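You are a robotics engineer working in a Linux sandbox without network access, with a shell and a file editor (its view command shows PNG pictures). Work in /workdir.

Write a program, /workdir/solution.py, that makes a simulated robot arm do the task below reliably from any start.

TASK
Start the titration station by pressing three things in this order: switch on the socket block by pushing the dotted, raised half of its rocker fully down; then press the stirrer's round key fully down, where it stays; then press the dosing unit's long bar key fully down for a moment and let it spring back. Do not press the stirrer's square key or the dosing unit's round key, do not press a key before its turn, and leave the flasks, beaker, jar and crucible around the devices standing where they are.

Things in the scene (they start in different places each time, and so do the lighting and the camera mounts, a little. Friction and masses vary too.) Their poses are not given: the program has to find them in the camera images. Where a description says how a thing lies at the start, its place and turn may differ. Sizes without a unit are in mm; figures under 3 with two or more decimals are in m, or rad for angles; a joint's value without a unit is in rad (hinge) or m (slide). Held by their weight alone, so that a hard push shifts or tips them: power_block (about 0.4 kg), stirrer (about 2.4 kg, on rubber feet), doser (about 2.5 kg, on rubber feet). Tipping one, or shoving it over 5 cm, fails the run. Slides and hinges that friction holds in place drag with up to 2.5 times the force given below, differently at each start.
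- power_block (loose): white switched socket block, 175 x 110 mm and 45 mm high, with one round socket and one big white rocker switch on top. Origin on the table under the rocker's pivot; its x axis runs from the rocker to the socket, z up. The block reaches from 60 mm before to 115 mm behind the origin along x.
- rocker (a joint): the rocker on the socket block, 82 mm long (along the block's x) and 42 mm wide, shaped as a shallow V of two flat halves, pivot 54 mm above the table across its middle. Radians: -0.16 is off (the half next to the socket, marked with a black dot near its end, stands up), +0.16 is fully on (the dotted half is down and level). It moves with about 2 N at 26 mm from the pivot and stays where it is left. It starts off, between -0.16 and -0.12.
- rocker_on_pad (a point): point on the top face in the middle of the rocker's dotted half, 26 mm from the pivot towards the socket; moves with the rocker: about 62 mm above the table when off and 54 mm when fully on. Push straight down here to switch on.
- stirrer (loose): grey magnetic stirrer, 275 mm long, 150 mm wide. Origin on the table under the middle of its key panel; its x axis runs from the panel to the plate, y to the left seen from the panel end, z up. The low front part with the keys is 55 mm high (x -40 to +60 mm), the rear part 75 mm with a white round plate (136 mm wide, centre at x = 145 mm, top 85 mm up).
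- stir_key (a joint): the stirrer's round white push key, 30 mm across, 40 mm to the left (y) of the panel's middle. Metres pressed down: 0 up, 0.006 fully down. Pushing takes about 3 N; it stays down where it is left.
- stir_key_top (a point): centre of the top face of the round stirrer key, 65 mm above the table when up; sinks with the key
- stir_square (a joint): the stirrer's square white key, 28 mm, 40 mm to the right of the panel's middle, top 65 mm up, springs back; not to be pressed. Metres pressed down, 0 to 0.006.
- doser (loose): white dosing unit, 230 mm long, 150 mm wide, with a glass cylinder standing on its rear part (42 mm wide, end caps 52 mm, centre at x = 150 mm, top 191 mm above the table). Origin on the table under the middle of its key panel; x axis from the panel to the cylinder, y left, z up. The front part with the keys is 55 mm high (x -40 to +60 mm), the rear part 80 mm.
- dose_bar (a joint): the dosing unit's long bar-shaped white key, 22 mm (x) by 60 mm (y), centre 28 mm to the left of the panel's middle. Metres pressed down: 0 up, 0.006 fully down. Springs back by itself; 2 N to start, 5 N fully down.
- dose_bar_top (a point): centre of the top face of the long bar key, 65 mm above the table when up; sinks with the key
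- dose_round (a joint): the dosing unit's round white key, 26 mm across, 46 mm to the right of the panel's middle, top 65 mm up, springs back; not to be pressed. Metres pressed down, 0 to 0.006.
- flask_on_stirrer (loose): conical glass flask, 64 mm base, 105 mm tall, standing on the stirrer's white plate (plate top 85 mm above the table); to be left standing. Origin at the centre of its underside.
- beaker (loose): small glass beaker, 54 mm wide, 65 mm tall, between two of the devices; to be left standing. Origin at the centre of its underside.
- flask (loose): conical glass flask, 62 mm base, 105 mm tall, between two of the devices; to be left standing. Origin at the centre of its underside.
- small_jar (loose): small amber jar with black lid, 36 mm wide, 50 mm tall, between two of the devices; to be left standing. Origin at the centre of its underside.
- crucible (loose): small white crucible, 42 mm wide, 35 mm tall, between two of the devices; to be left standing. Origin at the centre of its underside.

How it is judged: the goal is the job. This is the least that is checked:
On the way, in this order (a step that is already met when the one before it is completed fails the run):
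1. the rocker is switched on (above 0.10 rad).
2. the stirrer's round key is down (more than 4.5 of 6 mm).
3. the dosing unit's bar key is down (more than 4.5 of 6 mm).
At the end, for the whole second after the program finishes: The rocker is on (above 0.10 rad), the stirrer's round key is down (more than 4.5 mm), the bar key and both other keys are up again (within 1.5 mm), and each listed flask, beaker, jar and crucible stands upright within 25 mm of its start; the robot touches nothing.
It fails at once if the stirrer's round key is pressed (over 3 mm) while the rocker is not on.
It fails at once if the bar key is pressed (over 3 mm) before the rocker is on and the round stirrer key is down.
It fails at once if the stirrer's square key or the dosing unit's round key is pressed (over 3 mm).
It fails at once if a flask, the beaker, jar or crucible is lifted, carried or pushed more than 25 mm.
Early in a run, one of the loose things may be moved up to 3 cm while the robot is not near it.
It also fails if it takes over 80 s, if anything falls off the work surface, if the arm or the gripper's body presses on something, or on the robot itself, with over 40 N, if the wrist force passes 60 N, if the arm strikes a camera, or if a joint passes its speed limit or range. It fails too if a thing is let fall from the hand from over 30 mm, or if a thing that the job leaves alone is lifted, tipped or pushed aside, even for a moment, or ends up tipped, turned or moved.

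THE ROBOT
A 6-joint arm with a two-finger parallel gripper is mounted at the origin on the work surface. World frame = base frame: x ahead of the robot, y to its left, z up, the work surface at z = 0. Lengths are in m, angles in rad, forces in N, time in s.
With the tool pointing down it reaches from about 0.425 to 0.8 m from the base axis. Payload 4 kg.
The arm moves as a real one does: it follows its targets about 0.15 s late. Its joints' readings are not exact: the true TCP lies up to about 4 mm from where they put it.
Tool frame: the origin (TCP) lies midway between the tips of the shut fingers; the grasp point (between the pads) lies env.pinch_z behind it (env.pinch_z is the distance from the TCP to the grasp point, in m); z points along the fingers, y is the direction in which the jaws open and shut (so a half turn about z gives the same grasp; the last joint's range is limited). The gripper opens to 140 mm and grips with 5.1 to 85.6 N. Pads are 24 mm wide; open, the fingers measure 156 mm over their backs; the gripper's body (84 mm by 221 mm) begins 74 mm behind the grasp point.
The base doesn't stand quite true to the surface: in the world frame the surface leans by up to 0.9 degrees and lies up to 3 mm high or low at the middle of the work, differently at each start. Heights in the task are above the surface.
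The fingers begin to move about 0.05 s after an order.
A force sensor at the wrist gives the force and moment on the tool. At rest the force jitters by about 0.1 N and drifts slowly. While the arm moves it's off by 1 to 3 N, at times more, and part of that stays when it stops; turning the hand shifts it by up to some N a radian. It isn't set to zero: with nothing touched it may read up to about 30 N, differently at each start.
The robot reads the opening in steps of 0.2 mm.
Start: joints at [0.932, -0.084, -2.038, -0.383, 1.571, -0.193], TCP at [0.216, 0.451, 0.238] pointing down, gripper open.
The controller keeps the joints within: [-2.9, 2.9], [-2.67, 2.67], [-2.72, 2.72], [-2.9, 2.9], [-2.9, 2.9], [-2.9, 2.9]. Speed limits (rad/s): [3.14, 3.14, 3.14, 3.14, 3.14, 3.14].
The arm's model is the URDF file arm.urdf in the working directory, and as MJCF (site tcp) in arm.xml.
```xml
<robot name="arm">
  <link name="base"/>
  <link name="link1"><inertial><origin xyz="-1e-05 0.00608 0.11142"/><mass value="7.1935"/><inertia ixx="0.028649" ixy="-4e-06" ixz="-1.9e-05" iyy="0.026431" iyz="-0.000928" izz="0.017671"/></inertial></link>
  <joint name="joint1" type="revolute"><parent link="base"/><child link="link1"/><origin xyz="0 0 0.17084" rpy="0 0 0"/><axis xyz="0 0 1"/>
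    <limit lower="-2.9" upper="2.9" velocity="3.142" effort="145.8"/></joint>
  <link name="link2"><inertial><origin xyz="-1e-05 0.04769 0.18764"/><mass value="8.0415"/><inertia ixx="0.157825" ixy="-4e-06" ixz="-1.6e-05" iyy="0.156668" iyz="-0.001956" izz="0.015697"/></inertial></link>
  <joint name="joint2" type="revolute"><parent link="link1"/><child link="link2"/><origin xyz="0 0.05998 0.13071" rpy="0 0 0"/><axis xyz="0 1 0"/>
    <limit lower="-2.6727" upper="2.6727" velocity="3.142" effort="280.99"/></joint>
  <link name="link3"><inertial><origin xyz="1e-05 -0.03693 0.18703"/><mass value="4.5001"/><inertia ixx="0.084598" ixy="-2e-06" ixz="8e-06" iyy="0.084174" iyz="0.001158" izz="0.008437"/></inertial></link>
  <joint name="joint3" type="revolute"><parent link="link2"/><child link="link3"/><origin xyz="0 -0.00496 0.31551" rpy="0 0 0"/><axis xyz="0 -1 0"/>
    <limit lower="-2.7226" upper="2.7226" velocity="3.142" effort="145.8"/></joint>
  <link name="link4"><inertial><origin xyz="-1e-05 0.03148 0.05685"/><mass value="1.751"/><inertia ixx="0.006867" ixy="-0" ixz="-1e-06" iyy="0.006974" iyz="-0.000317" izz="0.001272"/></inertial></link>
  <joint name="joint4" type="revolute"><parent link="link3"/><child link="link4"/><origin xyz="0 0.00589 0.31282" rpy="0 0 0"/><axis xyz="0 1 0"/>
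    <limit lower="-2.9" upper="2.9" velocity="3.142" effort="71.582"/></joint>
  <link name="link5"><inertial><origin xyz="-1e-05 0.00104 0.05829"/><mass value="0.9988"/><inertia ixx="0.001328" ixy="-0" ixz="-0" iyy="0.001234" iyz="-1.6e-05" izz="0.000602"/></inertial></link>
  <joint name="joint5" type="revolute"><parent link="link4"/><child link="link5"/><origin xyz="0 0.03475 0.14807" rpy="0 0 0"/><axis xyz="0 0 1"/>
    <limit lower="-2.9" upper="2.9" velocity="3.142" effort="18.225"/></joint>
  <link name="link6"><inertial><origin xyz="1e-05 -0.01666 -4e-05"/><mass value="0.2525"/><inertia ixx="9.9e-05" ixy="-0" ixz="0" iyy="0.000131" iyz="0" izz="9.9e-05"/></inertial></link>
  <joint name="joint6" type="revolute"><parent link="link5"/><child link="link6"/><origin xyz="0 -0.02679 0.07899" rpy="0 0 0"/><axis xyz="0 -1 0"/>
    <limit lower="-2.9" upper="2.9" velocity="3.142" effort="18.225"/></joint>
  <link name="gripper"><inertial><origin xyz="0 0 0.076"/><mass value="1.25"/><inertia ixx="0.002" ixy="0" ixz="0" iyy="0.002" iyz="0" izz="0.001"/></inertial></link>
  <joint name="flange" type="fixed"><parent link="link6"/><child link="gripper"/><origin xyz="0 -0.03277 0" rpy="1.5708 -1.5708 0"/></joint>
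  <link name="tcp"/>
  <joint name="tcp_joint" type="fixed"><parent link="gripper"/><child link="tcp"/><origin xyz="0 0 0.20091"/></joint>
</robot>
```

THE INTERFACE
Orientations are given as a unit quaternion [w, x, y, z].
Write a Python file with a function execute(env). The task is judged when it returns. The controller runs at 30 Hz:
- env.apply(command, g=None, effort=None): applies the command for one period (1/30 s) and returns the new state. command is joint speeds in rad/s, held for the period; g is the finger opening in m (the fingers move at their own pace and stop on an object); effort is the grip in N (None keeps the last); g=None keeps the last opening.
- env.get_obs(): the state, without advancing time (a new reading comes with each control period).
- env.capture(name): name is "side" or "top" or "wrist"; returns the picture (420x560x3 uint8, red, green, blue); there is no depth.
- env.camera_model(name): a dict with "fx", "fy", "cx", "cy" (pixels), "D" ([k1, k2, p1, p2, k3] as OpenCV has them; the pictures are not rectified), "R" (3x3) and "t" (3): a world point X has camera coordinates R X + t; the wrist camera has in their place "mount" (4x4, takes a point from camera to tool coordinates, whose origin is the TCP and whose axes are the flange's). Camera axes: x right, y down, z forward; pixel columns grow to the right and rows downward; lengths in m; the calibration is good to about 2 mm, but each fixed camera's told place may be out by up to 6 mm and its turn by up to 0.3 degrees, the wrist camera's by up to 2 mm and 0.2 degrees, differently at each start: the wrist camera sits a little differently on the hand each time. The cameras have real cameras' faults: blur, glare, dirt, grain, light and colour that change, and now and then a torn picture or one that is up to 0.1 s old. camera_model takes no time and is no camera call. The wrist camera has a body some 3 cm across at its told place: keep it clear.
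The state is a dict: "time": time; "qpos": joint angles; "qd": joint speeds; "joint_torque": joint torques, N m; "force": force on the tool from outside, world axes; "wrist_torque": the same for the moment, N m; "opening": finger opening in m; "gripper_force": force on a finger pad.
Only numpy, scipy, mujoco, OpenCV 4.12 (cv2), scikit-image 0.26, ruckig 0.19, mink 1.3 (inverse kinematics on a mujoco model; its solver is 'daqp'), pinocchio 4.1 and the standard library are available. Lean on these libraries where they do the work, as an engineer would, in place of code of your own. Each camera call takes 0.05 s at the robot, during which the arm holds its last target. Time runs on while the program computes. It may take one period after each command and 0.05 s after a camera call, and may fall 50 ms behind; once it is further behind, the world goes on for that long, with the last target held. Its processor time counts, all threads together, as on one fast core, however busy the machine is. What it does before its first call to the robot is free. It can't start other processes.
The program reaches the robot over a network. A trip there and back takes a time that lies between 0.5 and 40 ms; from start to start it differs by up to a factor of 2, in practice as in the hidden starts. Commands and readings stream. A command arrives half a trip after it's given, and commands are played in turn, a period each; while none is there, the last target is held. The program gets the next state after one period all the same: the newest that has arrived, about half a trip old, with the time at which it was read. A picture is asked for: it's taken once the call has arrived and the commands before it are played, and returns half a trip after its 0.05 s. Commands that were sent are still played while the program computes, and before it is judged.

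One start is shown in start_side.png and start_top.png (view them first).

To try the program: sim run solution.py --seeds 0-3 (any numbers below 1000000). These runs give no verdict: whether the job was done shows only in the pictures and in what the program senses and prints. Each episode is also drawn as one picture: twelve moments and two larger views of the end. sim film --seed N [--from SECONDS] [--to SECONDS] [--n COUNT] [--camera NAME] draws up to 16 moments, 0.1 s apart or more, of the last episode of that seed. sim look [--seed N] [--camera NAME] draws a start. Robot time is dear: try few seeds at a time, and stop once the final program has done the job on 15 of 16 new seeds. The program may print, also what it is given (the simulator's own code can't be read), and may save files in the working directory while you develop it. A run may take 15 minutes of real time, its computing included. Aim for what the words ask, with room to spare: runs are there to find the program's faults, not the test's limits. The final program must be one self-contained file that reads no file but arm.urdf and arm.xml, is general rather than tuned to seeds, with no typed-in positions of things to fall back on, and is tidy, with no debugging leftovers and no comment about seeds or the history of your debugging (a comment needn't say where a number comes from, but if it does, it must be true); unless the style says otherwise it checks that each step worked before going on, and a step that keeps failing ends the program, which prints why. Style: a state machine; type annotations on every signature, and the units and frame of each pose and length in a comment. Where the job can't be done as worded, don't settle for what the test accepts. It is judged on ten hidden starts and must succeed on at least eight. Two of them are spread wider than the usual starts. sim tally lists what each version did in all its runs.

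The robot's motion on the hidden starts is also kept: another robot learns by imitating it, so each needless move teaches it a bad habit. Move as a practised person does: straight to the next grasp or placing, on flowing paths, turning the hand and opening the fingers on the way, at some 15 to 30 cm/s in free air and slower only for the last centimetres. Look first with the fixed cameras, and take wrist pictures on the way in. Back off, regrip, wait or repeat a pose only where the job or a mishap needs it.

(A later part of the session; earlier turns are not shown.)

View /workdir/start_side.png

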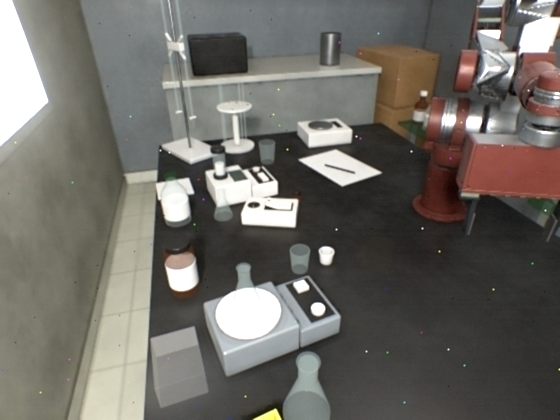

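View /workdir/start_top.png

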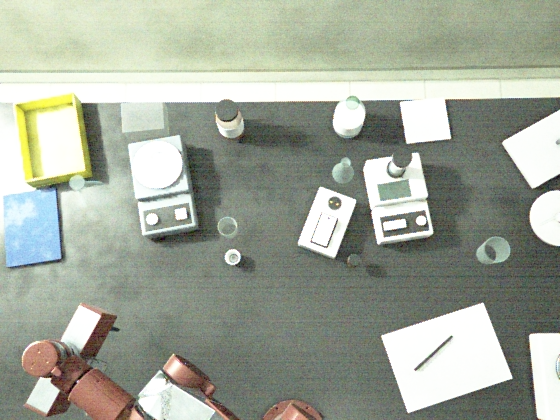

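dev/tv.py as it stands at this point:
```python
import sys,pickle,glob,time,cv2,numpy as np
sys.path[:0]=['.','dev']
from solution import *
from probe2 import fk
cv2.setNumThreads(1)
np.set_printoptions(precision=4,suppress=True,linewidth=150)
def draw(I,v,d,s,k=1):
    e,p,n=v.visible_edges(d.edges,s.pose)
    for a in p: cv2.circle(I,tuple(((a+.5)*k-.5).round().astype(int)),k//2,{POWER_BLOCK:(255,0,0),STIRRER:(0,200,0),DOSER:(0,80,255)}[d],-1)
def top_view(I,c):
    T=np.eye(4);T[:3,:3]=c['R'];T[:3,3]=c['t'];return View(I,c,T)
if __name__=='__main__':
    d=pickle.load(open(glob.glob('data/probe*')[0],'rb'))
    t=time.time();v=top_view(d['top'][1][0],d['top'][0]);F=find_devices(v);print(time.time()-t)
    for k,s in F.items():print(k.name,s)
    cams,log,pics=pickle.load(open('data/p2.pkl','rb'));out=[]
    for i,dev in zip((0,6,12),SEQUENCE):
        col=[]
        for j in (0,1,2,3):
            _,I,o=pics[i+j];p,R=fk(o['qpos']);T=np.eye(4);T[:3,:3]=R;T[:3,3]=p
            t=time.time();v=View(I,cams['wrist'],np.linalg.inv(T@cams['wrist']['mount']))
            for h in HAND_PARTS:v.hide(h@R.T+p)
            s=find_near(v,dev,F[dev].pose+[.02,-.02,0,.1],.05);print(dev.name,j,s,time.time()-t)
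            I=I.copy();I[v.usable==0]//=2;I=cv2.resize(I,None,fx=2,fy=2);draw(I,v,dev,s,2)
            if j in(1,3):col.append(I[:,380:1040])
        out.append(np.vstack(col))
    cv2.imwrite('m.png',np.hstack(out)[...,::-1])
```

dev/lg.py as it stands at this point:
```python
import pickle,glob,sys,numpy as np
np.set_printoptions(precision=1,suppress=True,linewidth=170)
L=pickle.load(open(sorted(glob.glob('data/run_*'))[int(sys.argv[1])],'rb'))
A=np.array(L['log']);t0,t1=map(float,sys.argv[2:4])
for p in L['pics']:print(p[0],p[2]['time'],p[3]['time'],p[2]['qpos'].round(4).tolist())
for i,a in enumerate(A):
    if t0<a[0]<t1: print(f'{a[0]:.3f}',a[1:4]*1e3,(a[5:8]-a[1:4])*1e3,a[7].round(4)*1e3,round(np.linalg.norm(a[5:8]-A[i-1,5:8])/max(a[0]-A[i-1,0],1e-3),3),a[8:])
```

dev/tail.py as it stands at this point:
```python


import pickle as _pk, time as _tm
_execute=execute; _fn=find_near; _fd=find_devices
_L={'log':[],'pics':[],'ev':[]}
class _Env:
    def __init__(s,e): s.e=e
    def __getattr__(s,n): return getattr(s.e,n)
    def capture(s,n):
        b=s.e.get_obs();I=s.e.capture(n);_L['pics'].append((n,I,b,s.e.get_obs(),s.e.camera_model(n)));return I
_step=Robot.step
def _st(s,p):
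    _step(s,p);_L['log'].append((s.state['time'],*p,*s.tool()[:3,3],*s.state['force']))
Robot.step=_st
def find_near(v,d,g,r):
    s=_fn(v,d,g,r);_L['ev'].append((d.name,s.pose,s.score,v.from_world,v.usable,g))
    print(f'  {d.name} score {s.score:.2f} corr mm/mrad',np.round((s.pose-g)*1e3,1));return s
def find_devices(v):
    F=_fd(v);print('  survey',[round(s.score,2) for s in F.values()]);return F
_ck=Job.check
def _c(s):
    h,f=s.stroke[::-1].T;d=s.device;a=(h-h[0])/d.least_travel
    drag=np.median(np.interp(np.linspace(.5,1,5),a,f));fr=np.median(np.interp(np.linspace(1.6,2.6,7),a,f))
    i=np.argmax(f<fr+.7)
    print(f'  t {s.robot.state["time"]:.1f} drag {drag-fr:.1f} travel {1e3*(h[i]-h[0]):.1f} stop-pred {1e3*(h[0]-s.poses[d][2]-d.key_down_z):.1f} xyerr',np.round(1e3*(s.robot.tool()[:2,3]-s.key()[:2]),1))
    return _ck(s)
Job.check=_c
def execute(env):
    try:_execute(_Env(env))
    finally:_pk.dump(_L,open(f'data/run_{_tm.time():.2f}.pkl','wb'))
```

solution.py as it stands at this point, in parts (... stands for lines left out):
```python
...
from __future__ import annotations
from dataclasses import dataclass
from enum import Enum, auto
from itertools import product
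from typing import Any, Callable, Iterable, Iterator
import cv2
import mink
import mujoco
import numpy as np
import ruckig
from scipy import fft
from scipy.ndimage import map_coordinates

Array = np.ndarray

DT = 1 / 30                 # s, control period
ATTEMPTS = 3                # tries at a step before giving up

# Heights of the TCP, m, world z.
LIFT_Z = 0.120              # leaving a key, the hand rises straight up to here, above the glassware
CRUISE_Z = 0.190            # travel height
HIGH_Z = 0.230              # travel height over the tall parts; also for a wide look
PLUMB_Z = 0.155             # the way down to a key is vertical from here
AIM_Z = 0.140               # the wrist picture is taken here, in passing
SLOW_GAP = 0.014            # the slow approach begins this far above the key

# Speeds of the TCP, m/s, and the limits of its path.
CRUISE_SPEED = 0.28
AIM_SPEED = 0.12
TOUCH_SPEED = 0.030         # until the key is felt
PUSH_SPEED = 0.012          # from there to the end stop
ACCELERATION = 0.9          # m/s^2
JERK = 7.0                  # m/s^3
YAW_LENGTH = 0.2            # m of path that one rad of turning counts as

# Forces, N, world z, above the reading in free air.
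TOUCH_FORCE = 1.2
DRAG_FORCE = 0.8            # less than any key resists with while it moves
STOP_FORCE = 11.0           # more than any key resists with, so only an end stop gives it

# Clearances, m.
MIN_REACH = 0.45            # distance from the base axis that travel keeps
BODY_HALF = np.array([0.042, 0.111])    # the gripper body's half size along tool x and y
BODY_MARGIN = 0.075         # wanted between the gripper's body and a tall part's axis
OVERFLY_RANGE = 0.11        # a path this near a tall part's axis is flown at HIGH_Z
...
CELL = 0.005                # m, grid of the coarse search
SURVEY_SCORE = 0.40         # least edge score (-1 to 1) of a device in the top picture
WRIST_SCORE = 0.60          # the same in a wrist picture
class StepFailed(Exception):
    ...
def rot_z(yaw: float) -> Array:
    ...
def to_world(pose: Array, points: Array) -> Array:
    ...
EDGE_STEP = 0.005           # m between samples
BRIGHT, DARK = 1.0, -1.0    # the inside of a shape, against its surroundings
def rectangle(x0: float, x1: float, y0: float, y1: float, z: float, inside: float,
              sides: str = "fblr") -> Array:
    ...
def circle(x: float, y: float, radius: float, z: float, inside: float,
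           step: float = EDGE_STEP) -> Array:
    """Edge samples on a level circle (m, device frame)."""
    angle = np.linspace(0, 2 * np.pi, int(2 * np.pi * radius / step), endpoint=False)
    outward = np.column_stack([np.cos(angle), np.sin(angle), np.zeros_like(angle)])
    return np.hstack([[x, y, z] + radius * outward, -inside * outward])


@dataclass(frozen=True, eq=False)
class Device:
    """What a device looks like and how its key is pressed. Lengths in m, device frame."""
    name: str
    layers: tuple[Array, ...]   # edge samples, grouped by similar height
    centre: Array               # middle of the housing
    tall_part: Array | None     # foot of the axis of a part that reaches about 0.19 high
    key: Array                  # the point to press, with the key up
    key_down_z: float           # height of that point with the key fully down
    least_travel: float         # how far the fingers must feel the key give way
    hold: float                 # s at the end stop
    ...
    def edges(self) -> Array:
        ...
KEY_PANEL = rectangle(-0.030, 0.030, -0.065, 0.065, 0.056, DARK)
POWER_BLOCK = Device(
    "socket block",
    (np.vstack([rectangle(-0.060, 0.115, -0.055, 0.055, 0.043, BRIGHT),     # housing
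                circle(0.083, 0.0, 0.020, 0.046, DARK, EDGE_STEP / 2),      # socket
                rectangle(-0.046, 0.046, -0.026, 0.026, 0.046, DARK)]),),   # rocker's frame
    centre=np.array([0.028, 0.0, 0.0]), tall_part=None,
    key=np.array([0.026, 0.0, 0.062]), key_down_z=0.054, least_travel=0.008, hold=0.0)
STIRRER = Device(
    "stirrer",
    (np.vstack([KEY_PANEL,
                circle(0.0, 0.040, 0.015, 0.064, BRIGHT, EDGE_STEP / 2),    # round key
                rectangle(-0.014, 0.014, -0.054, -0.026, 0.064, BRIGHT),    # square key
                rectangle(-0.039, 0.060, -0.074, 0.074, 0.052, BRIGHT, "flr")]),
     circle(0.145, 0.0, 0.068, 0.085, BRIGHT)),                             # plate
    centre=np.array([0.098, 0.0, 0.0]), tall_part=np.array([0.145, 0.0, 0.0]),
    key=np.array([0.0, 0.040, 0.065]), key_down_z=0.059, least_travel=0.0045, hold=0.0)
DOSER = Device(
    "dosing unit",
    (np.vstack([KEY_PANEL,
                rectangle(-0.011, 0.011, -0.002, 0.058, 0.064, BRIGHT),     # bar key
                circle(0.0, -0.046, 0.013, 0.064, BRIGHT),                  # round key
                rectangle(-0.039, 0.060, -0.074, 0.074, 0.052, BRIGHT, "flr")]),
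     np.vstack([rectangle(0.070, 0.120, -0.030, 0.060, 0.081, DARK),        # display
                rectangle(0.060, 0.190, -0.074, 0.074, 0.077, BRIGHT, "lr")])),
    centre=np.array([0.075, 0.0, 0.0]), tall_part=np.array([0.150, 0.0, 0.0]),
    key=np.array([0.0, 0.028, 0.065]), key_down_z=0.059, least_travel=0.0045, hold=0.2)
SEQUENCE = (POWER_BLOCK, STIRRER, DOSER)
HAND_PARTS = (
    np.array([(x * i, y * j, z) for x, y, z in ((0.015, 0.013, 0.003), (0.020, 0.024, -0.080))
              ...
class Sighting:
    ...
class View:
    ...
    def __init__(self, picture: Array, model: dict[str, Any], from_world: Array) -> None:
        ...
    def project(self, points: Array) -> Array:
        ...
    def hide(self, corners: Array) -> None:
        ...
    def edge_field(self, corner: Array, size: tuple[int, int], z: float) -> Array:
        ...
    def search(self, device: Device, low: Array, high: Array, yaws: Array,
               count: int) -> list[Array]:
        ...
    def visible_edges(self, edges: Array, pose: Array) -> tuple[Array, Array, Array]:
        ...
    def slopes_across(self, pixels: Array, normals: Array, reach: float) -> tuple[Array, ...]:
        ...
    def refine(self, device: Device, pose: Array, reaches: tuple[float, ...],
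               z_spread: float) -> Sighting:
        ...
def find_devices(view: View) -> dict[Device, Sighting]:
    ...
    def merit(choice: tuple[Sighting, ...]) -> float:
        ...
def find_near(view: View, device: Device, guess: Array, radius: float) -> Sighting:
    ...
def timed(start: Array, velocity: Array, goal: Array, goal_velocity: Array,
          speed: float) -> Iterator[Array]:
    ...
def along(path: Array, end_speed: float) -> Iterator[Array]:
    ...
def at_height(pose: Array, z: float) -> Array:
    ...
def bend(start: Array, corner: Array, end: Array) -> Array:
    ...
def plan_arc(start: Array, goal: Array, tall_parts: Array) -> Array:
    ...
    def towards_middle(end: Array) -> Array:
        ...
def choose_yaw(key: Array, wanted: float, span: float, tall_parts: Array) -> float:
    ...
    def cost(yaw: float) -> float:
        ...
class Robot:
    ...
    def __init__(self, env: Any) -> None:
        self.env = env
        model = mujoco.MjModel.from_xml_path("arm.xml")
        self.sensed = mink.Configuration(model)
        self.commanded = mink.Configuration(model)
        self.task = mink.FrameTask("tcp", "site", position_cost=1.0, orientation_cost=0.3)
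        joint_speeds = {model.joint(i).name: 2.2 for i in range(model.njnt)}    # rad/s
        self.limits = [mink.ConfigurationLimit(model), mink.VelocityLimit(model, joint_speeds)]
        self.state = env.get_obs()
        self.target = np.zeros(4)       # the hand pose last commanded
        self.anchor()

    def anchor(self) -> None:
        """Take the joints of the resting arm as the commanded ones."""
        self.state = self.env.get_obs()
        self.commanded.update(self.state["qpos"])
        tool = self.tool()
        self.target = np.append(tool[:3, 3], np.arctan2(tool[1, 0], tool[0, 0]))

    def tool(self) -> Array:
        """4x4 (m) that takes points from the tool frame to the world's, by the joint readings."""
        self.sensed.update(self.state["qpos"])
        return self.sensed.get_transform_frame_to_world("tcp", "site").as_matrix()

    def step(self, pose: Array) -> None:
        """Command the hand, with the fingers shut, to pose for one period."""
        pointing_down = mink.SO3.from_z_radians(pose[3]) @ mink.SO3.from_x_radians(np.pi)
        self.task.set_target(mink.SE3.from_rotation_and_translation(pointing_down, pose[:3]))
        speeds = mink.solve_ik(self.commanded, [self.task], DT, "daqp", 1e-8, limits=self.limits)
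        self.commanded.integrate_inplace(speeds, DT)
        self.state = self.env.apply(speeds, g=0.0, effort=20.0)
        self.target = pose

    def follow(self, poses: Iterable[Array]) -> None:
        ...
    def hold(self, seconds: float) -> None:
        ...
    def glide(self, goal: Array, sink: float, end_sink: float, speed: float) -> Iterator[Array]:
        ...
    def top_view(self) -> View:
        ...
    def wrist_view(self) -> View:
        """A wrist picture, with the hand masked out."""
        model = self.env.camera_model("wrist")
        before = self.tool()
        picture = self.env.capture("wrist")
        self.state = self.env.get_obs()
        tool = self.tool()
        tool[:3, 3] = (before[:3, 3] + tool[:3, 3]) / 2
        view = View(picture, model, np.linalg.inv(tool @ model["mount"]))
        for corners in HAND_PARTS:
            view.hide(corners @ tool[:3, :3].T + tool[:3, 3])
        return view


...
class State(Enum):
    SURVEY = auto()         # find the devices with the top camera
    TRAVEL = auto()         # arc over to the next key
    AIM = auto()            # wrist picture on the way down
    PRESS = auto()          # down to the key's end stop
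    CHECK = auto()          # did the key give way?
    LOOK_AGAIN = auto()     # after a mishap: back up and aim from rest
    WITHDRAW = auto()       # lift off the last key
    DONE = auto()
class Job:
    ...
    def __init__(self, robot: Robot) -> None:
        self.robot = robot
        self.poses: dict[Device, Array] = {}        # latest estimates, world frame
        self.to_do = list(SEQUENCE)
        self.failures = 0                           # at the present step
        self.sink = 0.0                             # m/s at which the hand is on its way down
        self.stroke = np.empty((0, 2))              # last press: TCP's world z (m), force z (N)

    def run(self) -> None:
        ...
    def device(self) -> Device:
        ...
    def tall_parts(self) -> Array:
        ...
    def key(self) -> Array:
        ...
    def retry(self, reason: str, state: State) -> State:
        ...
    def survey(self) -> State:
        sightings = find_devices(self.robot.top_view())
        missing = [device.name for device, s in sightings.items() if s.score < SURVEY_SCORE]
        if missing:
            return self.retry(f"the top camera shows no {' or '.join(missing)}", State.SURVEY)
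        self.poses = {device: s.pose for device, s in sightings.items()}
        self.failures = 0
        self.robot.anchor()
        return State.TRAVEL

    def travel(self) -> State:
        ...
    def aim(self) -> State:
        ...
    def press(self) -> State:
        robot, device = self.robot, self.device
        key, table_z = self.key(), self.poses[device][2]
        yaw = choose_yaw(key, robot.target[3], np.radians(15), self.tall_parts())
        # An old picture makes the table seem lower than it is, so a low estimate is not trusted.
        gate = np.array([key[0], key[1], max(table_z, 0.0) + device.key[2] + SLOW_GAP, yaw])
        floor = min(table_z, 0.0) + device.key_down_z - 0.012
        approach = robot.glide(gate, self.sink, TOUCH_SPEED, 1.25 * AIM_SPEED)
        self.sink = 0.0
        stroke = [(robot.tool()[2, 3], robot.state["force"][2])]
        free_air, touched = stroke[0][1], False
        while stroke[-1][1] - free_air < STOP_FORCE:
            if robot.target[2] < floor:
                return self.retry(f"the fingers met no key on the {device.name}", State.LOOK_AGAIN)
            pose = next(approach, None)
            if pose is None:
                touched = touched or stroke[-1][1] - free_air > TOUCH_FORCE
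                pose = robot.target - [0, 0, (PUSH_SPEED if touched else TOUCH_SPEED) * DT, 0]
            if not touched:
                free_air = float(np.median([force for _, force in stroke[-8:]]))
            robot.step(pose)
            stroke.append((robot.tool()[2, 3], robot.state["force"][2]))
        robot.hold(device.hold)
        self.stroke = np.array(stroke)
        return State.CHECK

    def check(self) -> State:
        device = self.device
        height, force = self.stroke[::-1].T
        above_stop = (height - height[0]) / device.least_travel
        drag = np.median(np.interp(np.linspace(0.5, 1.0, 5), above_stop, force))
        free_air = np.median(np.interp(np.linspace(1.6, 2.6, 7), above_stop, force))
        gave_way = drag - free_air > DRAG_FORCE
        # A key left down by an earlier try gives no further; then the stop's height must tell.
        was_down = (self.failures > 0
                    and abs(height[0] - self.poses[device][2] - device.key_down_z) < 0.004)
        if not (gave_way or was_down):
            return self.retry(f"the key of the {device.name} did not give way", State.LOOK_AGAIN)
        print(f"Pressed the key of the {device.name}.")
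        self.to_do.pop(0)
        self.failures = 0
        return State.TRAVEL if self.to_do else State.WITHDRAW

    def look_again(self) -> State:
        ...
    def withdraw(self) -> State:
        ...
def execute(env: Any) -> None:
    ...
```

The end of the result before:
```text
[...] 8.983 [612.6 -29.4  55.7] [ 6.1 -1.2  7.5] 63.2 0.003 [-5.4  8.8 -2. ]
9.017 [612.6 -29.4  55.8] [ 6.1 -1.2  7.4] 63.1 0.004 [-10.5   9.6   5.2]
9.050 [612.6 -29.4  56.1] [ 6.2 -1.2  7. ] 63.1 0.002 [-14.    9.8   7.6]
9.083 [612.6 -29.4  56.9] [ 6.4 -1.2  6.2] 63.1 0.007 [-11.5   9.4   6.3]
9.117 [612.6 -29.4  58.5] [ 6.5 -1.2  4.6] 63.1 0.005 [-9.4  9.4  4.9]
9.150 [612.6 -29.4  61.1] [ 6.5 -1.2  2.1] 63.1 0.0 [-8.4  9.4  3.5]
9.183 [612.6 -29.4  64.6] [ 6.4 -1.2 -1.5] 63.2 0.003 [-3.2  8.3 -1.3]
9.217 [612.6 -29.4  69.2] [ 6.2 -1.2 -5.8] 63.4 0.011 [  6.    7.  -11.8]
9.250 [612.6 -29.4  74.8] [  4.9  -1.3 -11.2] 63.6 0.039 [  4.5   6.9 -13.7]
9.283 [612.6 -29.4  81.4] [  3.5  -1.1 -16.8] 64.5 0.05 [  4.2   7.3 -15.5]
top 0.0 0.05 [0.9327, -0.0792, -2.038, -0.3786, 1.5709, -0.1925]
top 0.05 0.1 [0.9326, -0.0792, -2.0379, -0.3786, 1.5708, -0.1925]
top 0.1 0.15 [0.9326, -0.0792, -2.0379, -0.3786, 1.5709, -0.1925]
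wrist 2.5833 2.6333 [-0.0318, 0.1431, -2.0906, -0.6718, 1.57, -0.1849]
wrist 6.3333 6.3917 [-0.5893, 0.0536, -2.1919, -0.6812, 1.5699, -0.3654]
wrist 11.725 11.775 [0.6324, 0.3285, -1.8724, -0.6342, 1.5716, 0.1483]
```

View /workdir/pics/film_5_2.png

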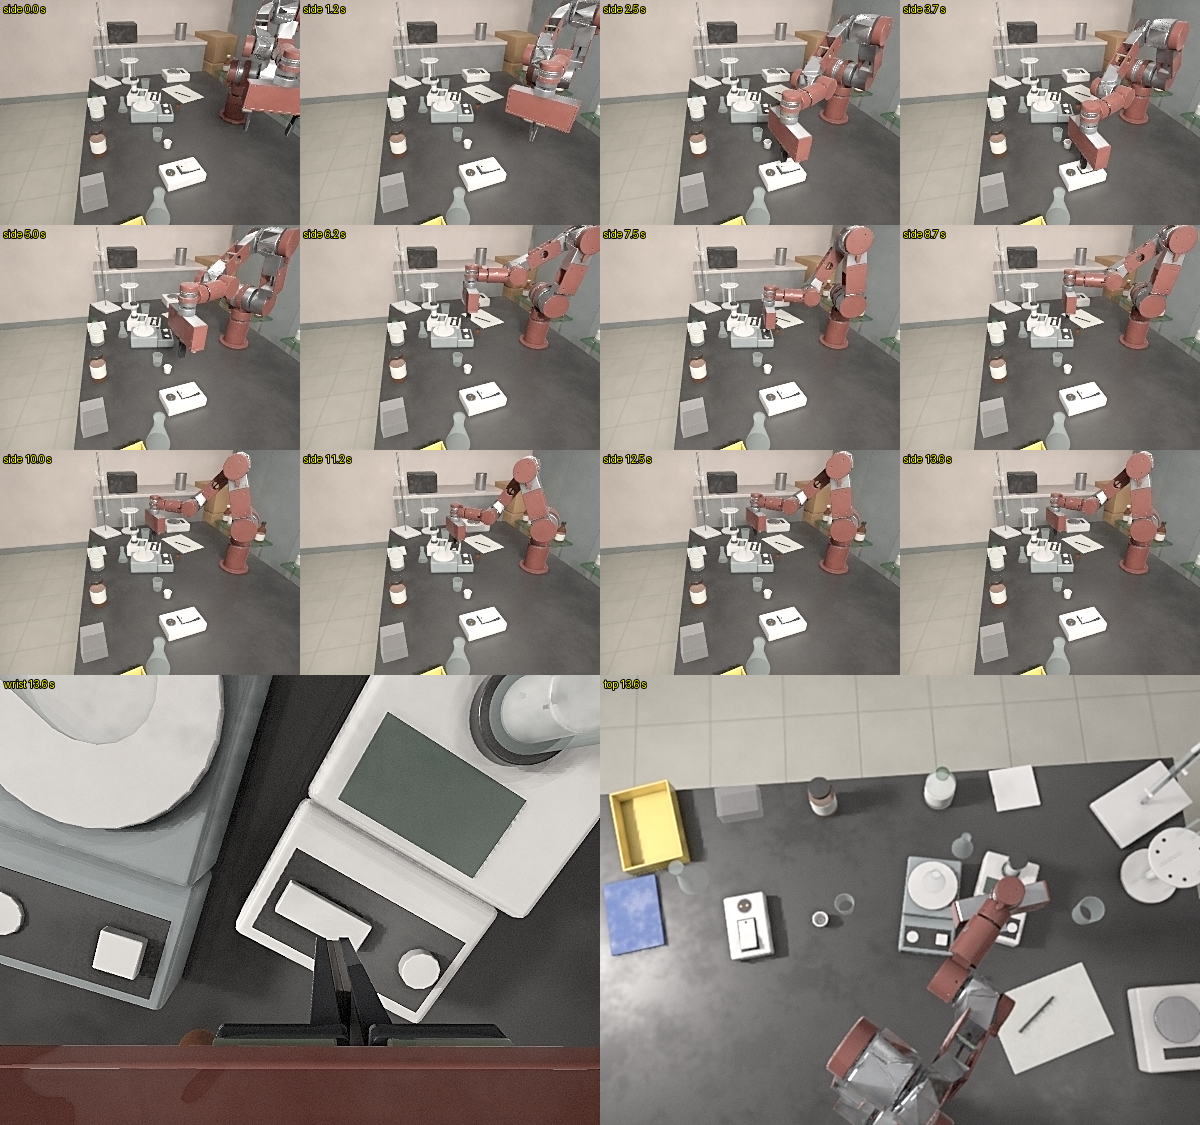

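```bash
cd /workdir; python - <<'E'
s=open('solution.py').read()
def rep(a,b):
    global s
    assert a in s,a
    s=s.replace(a,b)
rep('''ATTEMPTS = 3 ''','''CAMERA_TIME = 0.05          # s from the taking of a picture to the end of the camera call
START_JOINTS = np.array([0.932, -0.084, -2.038, -0.383, 1.571, -0.193])     # rad
ATTEMPTS = 3 ''')
rep("AIM_Z = 0.140 ","AIM_Z = 0.130 ")
rep("PUSH_SPEED = 0.012","PUSH_SPEED = 0.010")
rep("STOP_FORCE = 11.0","STOP_FORCE = 10.5")
a=s.index("        self.target = np.zeros(4)");b=s.index("    def step(self")
s=s[:a]+'''        # Speeds add to the controller's own target, which the resting arm sits slightly off.
        at_start = np.abs(self.state["qpos"] - START_JOINTS).max() < 0.02
        joints = START_JOINTS if at_start else self.state["qpos"]
        self.commanded.update(joints)
        tool = self.tool(joints)
        self.target = np.append(tool[:3, 3], np.arctan2(tool[1, 0], tool[0, 0]))    # hand pose

    def tool(self, joints: Array) -> Array:
        """4x4 (m) that takes points from the tool frame to the world's at these joints (rad)."""
        self.sensed.update(joints)
        return self.sensed.get_transform_frame_to_world("tcp", "site").as_matrix()

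    def feel(self) -> tuple[float, float]:
        """The TCP's world z (m) and the upward force on the tool (N), as last read."""
        return self.tool(self.state["qpos"])[2, 3], self.state["force"][2]

'''+s[b:]
rep('''        before = self.tool()
        picture''','''        before = self.state
        picture''')
rep('''        tool = self.tool()
        tool[:3, 3] = (before[:3, 3] + tool[:3, 3]) / 2
''','''        back = CAMERA_TIME / max(self.state["time"] - before["time"], CAMERA_TIME)
        tool = self.tool(back * before["qpos"] + (1 - back) * self.state["qpos"])
''')
rep('''        self.robot.anchor()
''','')
rep('''stroke = [(robot.tool()[2, 3], robot.state["force"][2])]''','stroke = [robot.feel()]')
rep('''stroke.append((robot.tool()[2, 3], robot.state["force"][2]))
        robot.hold(device.hold)
        self.stroke = np.array(stroke)
''','''stroke.append(robot.feel())
        robot.step(robot.target + [0, 0, EASE_OFF, 0])
        if not device.stays_down:
            robot.hold(DOSE_TIME)
        self.strokes.append(np.array(stroke))
''')
rep("self.stroke[::-1].T","self.strokes[-1][::-1].T")
rep("        self.stroke = np.empty((0, 2))              # last press: TCP's world z (m), force z (N)\n","        self.strokes: list[Array] = []              # presses of this key, rows as Robot.feel's\n")
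rep("was_down = (self.failures > 0\n","was_down = (device.stays_down and len(self.strokes) > 1\n")
rep("        self.to_do.pop(0)\n        self.failures = 0\n","        self.to_do.pop(0)\n        self.failures, self.strokes = 0, []\n")
rep("    hold: float                 # s at the end stop","    stays_down: bool            # otherwise it springs back")
s=s.replace("hold=0.0)","stays_down=True)").replace("hold=0.2)","stays_down=False)")
rep("# Speeds of the TCP","EASE_OFF = 0.001            # at an end stop, the target is taken back by this much\n\n# Speeds of the TCP")
rep("above the key\n\nEASE_OFF","above the key\nEASE_OFF")
rep("ATTEMPTS = 3 ","DOSE_TIME = 0.2             # s for which the bar key is held down\nATTEMPTS = 3 ")
open('solution.py','w').write(s)
t=open('dev/tail.py').read()
t=t.replace("s.tool()","s.tool(s.state['qpos'])").replace("s.robot.tool()","s.robot.tool(s.robot.state['qpos'])").replace("s.stroke[","s.strokes[-1][")
open('dev/tail.py','w').write(t)
E
cat solution.py dev/tail.py > dev/logged.py; sim run dev/logged.py --seeds 9,11,20,35 | grep -v Pressed
```

```text
seed 9: ran (15.9 s, 0.16 s of it while the program computed)
  peaks (forces smoothed over 0.04 s; joint_speed as a share of its limit): {'wrist_N': 25.52, 'joint_speed': 0.34}
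  printed:
      survey [0.85, 0.96, 0.95]
      socket block score 0.99 corr mm/mrad [-5.3 -6.7  2.2  6.7]
      t 6.5 drag 1.6 travel 12.7 stop-pred -0.5 xyerr [ 1.3 -1. ]
      stirrer score 0.98 corr mm/mrad [-5.3 -5.1  0.7  3.1]
      t 9.8 drag 6.7 travel 6.6 stop-pred 0.5 xyerr [0.5 0. ]
      dosing unit score 0.93 corr mm/mrad [-4.5 -4.2 -2.2  4.7]
      t 13.7 drag 3.3 travel 6.5 stop-pred 0.8 xyerr [0.6 0.6]
seed 11: ran (15.32 s, 0.15 s of it while the program computed)
  peaks (forces smoothed over 0.04 s; joint_speed as a share of its limit): {'wrist_N': 27.22, 'joint_speed': 0.34}
  printed:
      survey [0.7, 0.93, 0.98]
      socket block score 0.95 corr mm/mrad [ 13.6   3.8  -2.4 -13.6]
      t 4.6 drag 2.7 travel 13.0 stop-pred -0.5 xyerr [1.2 0.9]
      stirrer score 0.98 corr mm/mrad [ 6.  -3.7 -0.1 -0.1]
      t 9.4 drag 5.3 travel 7.0 stop-pred -0.7 xyerr [0.7 0. ]
      dosing unit score 0.95 corr mm/mrad [ 8.6 -1.5 -4.7  1.9]
      t 13.1 drag 2.6 travel 6.3 stop-pred 2.5 xyerr [0.5 0.2]
seed 20: ran (15.17 s, 0.16 s of it while the program computed)
  peaks (forces smoothed over 0.04 s; joint_speed as a share of its limit): {'wrist_N': 26.02, 'joint_speed': 0.29}
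  printed:
      survey [0.98, 0.98, 0.99]
      socket block score 0.99 corr mm/mrad [ 4.7  5.   1.4 -1.9]
      t 4.3 drag 1.7 travel 12.0 stop-pred -2.4 xyerr [1.1 0.8]
      stirrer score 0.98 corr mm/mrad [-1.4  5.2  7.   0.5]
      t 9.3 drag 5.5 travel 7.0 stop-pred -1.3 xyerr [ 0.7 -0.2]
      dosing unit score 0.93 corr mm/mrad [ 2.   3.7  2.  -2.8]
      t 13.0 drag 2.6 travel 6.5 stop-pred 0.4 xyerr [ 0.7 -0.1]
seed 35: ran (18.14 s, 0.17 s of it while the program computed)
  peaks (forces smoothed over 0.04 s; joint_speed as a share of its limit): {'wrist_N': 26.76, 'joint_speed': 0.26}
  printed:
      survey [0.94, 0.99, 0.99]
      socket block score 0.91 corr mm/mrad [-1.9 -5.  -3.1  6.9]
      t 6.9 drag 1.8 travel 12.7 stop-pred 2.9 xyerr [ 1.2 -0.9]
      stirrer score 0.99 corr mm/mrad [ 0.3 -4.7  2.1  4.4]
      t 12.3 drag 3.7 travel 6.1 stop-pred 2.3 xyerr [0.1 0.4]
      dosing unit score 0.95 corr mm/mrad [-1.6 -3.9 -2.3  1.8]
      t 16.0 drag 2.9 travel 6.3 stop-pred 4.4 xyerr [0.7 0.1]
seed 9 drawn, picture: /workdir/pics/film_9_9.png
seed 11 drawn, picture: /workdir/pics/film_9_11.png
seed 20 drawn, picture: /workdir/pics/film_9_20.png
seed 35 drawn, picture: /workdir/pics/film_9_35.png
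4 run
```

```bash
cd /workdir; cat > dev/wv.py <<'E'
from tv import *
n=int(sys.argv[1]);rows=[]
for f in sorted(glob.glob('data/run_*'))[-n:]:
    L=pickle.load(open(f,'rb'));W=[p for p in L['pics'] if p[0]=='wrist'];r=[]
    for p,e in list(zip(W,L['ev']))[:3]:
        v=View(p[1],p[4],e[3]);v.usable=e[4];d=[x for x in SEQUENCE if x.name==e[0]][0];I=p[1].copy();draw(I,v,d,Sighting(e[1],0))
        cv2.drawMarker(I,tuple(v.project(to_world(e[1],d.key[None]))[0].round().astype(int)),(255,0,255),0,8);r.append(I[:340])
    rows.append(np.hstack(r))
cv2.imwrite('m.png',np.vstack(rows)[...,::-1])
E
python dev/wv.py 4; python dev/lg.py 3 5.0 6.8; sim tally
```

View /workdir/m.png

View /workdir/pics/film_9_20.png

```text
top 0.0 0.05 [0.9325, -0.0793, -2.0472, -0.3788, 1.5708, -0.1925]
top 0.05 0.1 [0.9324, -0.0792, -2.0472, -0.3787, 1.5708, -0.1925]
top 0.1 0.15 [0.9324, -0.0791, -2.0474, -0.3786, 1.5708, -0.1925]
wrist 2.4 2.45 [0.3976, 0.6251, -1.4638, -0.5069, 1.5701, 0.381]
wrist 7.8167 7.875 [-0.6202, 0.0541, -2.2408, -0.7249, 1.5716, -0.6244]
wrist 11.375 11.425 [0.0258, 0.055, -2.2435, -0.726, 1.5708, 0.289]
5.017 [606.6 357.1  99.2] [ -3.6  -0.8 -35.6] 63.5 0.173 [-6.5  1.8 -6.8]
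5.050 [606.6 357.1 108.4] [ -3.   -0.7 -37.8] 70.6 0.213 [-7.   2.7 -5.9]
5.083 [606.6 357.1 117.8] [ -2.6  -0.5 -39.4] 78.39999999999999 0.235 [-7.8  2.6 -5.6]
5.117 [606.5 357.  127.1] [ -2.2  -0.2 -40.4] 86.7 0.25 [-7.4  4.5 -4.4]
5.150 [606.4 356.7 136.4] [ -1.9   0.3 -40.9] 95.5 0.263 [-6.9  5.  -4.4]
5.183 [606.3 356.  145.7] [ -1.5   1.1 -41.2] 104.5 0.271 [-6.7  5.2 -4.8]
5.217 [606. 355. 155.] [ -1.    2.1 -41.3] 113.8 0.277 [-6.3  4.7 -6.2]
5.250 [605.6 353.6 164.2] [ -0.6   3.4 -41.1] 123.1 0.28 [-6.   3.3 -4.6]
5.283 [605.  351.7 173.4] [ -0.2   5.2 -40.9] 132.39999999999998 0.281 [-5.7  3.7 -4.5]
5.317 [604.3 349.2 182.3] [  0.2   7.3 -40.6] 141.8 0.279 [-6.9  4.9 -5.2]
5.350 [603.4 346.  191. ] [  0.7   9.7 -40.1] 151.0 0.278 [-5.9  5.7 -4.7]
5.383 [602.2 342.  199.4] [  1.4  12.3 -39.2] 160.20000000000002 0.28 [-6.3  5.2 -4.4]
5.417 [600.8 337.1 207.2] [  2.3  15.3 -37.9] 169.3 0.279 [-6.2  4.9 -4.8]
5.450 [599.1 331.2 214.2] [  3.3  18.6 -36. ] 178.2 0.28 [-5.6  5.1 -4.8]
5.483 [597.1 324.2 220. ] [  4.5  22.4 -33.1] 186.9 0.28 [-5.1  5.5 -4.9]
5.517 [594.8 316.4 224.6] [  5.7  26.3 -29.2] 195.39999999999998 0.281 [-5.2  5.9 -4.5]
5.550 [592.3 308.  227.7] [  7.1  30.  -24.2] 203.5 0.284 [-5.4  6.2 -3.8]
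5.583 [589.8 299.2 229.4] [  8.4  33.2 -18.4] 211.0 0.285 [-6.2  5.  -2.9]
5.617 [587.2 290.2 230. ] [  9.5  35.5 -12.6] 217.4 0.278 [-6.3  5.6 -3.3]
5.650 [584.6 281.3 230. ] [10.3 37.1 -7.6] 222.39999999999998 0.274 [-6.1  5.6 -4.3]
5.683 [582.  272.3 230. ] [10.8 38.1 -4.1] 225.89999999999998 0.271 [-6.4  3.7 -4.3]
5.717 [579.4 263.3 230. ] [10.8 38.5 -1.9] 228.1 0.274 [-7.4  2.6 -3.4]
5.750 [576.8 254.4 230. ] [10.6 38.6 -1. ] 229.0 0.28 [-7.4  2.7 -3.8]
5.783 [574.2 245.4 230. ] [10.3 38.7 -0.7] 229.3 0.281 [-7.3  2.7 -5.3]
5.817 [571.6 236.4 230. ] [10.  38.7 -0.7] 229.3 0.283 [-6.5  2.1 -5.2]
5.850 [569.  227.5 230. ] [ 9.9 38.7 -0.7] 229.3 0.282 [-6.3  2.5 -4.6]
5.883 [566.4 218.5 230. ] [ 9.9 38.7 -0.5] 229.5 0.28 [-5.4  2.9 -5.1]
5.917 [563.8 209.5 230. ] [ 9.9 38.7 -0.3] 229.7 0.279 [-5.3  4.6 -5.5]
5.950 [561.3 200.6 230. ] [10.  38.7 -0.1] 229.9 0.279 [-5.7  3.7 -5.1]
5.983 [558.7 191.6 230. ] [10.  38.7  0.1] 230.1 0.28 [-7.1  3.6 -5.3]
6.017 [556.1 182.6 230. ] [10.1 38.7  0.2] 230.2 0.279 [-6.4  3.1 -5.9]
6.050 [553.5 173.7 230. ] [10.1 38.7  0.2] 230.2 0.28 [-6.4  2.9 -5.5]
6.083 [550.9 164.7 230. ] [10.1 38.7  0.3] 230.3 0.28 [-7.4  4.6 -4.4]
6.117 [548.3 155.7 230. ] [10.1 38.7  0.4] 230.4 0.279 [-6.   3.6 -4. ]
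6.150 [545.7 146.8 230. ] [10.1 38.7  0.4] 230.4 0.281 [-5.4  3.9 -3.9]
6.183 [543.1 137.8 230. ] [10.1 38.7  0.5] 230.5 0.279 [-7.   3.9 -5. ]
6.217 [540.5 128.8 230. ] [10.2 38.7  0.6] 230.6 0.279 [-6.2  4.2 -4.6]
6.250 [537.9 119.9 230. ] [10.2 38.7  0.6] 230.6 0.28 [-6.1  3.4 -5.8]
6.283 [535.3 110.9 230. ] [10.2 38.7  0.7] 230.7 0.28 [-6.   3.7 -5.6]
6.317 [532.7 102.  230. ] [10.3 38.8  0.8] 230.8 0.278 [-6.1  3.5 -5.7]
6.350 [530.1  93.  230. ] [10.3 38.7  0.8] 230.8 0.28 [-6.2  2.2 -6. ]
6.383 [527.5  84.  230. ] [10.3 38.8  0.9] 230.9 0.28 [-6.9  3.2 -5.8]
6.417 [524.9  75.1 230. ] [10.3 38.8  0.9] 230.9 0.279 [-6.1  4.6 -6.5]
6.450 [522.3  66.1 230. ] [10.4 38.8  0.9] 230.9 0.28 [-7.2  3.5 -5.5]
6.483 [519.7  57.1 230. ] [10.4 38.8  1. ] 231.0 0.28 [-7.6  4.9 -5.9]
6.517 [517.1  48.2 230. ] [10.4 38.8  1. ] 231.0 0.279 [-6.4  4.1 -5.7]
6.550 [514.5  39.2 230. ] [10.4 38.8  1.1] 231.1 0.28 [-6.3  4.5 -5. ]
6.583 [511.9  30.2 230. ] [10.5 38.8  1.1] 231.1 0.28 [-6.6  4.7 -4.6]
6.617 [509.3  21.3 230. ] [10.5 38.9  1.1] 231.1 0.279 [-7.   5.1 -5.3]
6.650 [506.7  12.3 230. ] [10.5 38.9  1.1] 231.1 0.28 [-5.8  4.6 -5.1]
6.683 [504.2   3.3 230. ] [10.6 38.9  1.2] 231.2 0.279 [-6.2  4.3 -5.2]
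6.717 [501.6  -5.6 230. ] [10.7 38.9  1.3] 231.3 0.279 [-5.1  4.6 -6.2]
6.750 [499.  -14.6 230. ] [10.8 38.9  1.3] 231.3 0.28 [-6.2  4.7 -3.6]
6.783 [496.4 -23.6 230. ] [10.9 38.9  1.5] 231.5 0.279 [-5.6  4.2 -5.7]
version 1, dev/probe.py: 1 runs, on seeds 0; peak wrist force 0 N, highest fall 0 mm, largest shift of a thing to be left alone 0 mm
version 2, dev/probe2.py: 1 runs, on seeds 0; peak wrist force 28 N, highest fall 0 mm, largest shift of a thing to be left alone 1 mm
version 3, dev/logged.py: 3 runs, on seeds 0-2; peak wrist force 35 N, highest fall 0 mm, largest shift of a thing to be left alone 1 mm
version 4, dev/logged.py: 4 runs, on seeds 9,11,20,35; peak wrist force 27 N, highest fall 0 mm, largest shift of a thing to be left alone 0 mm
The program as it stands hasn't run.
```

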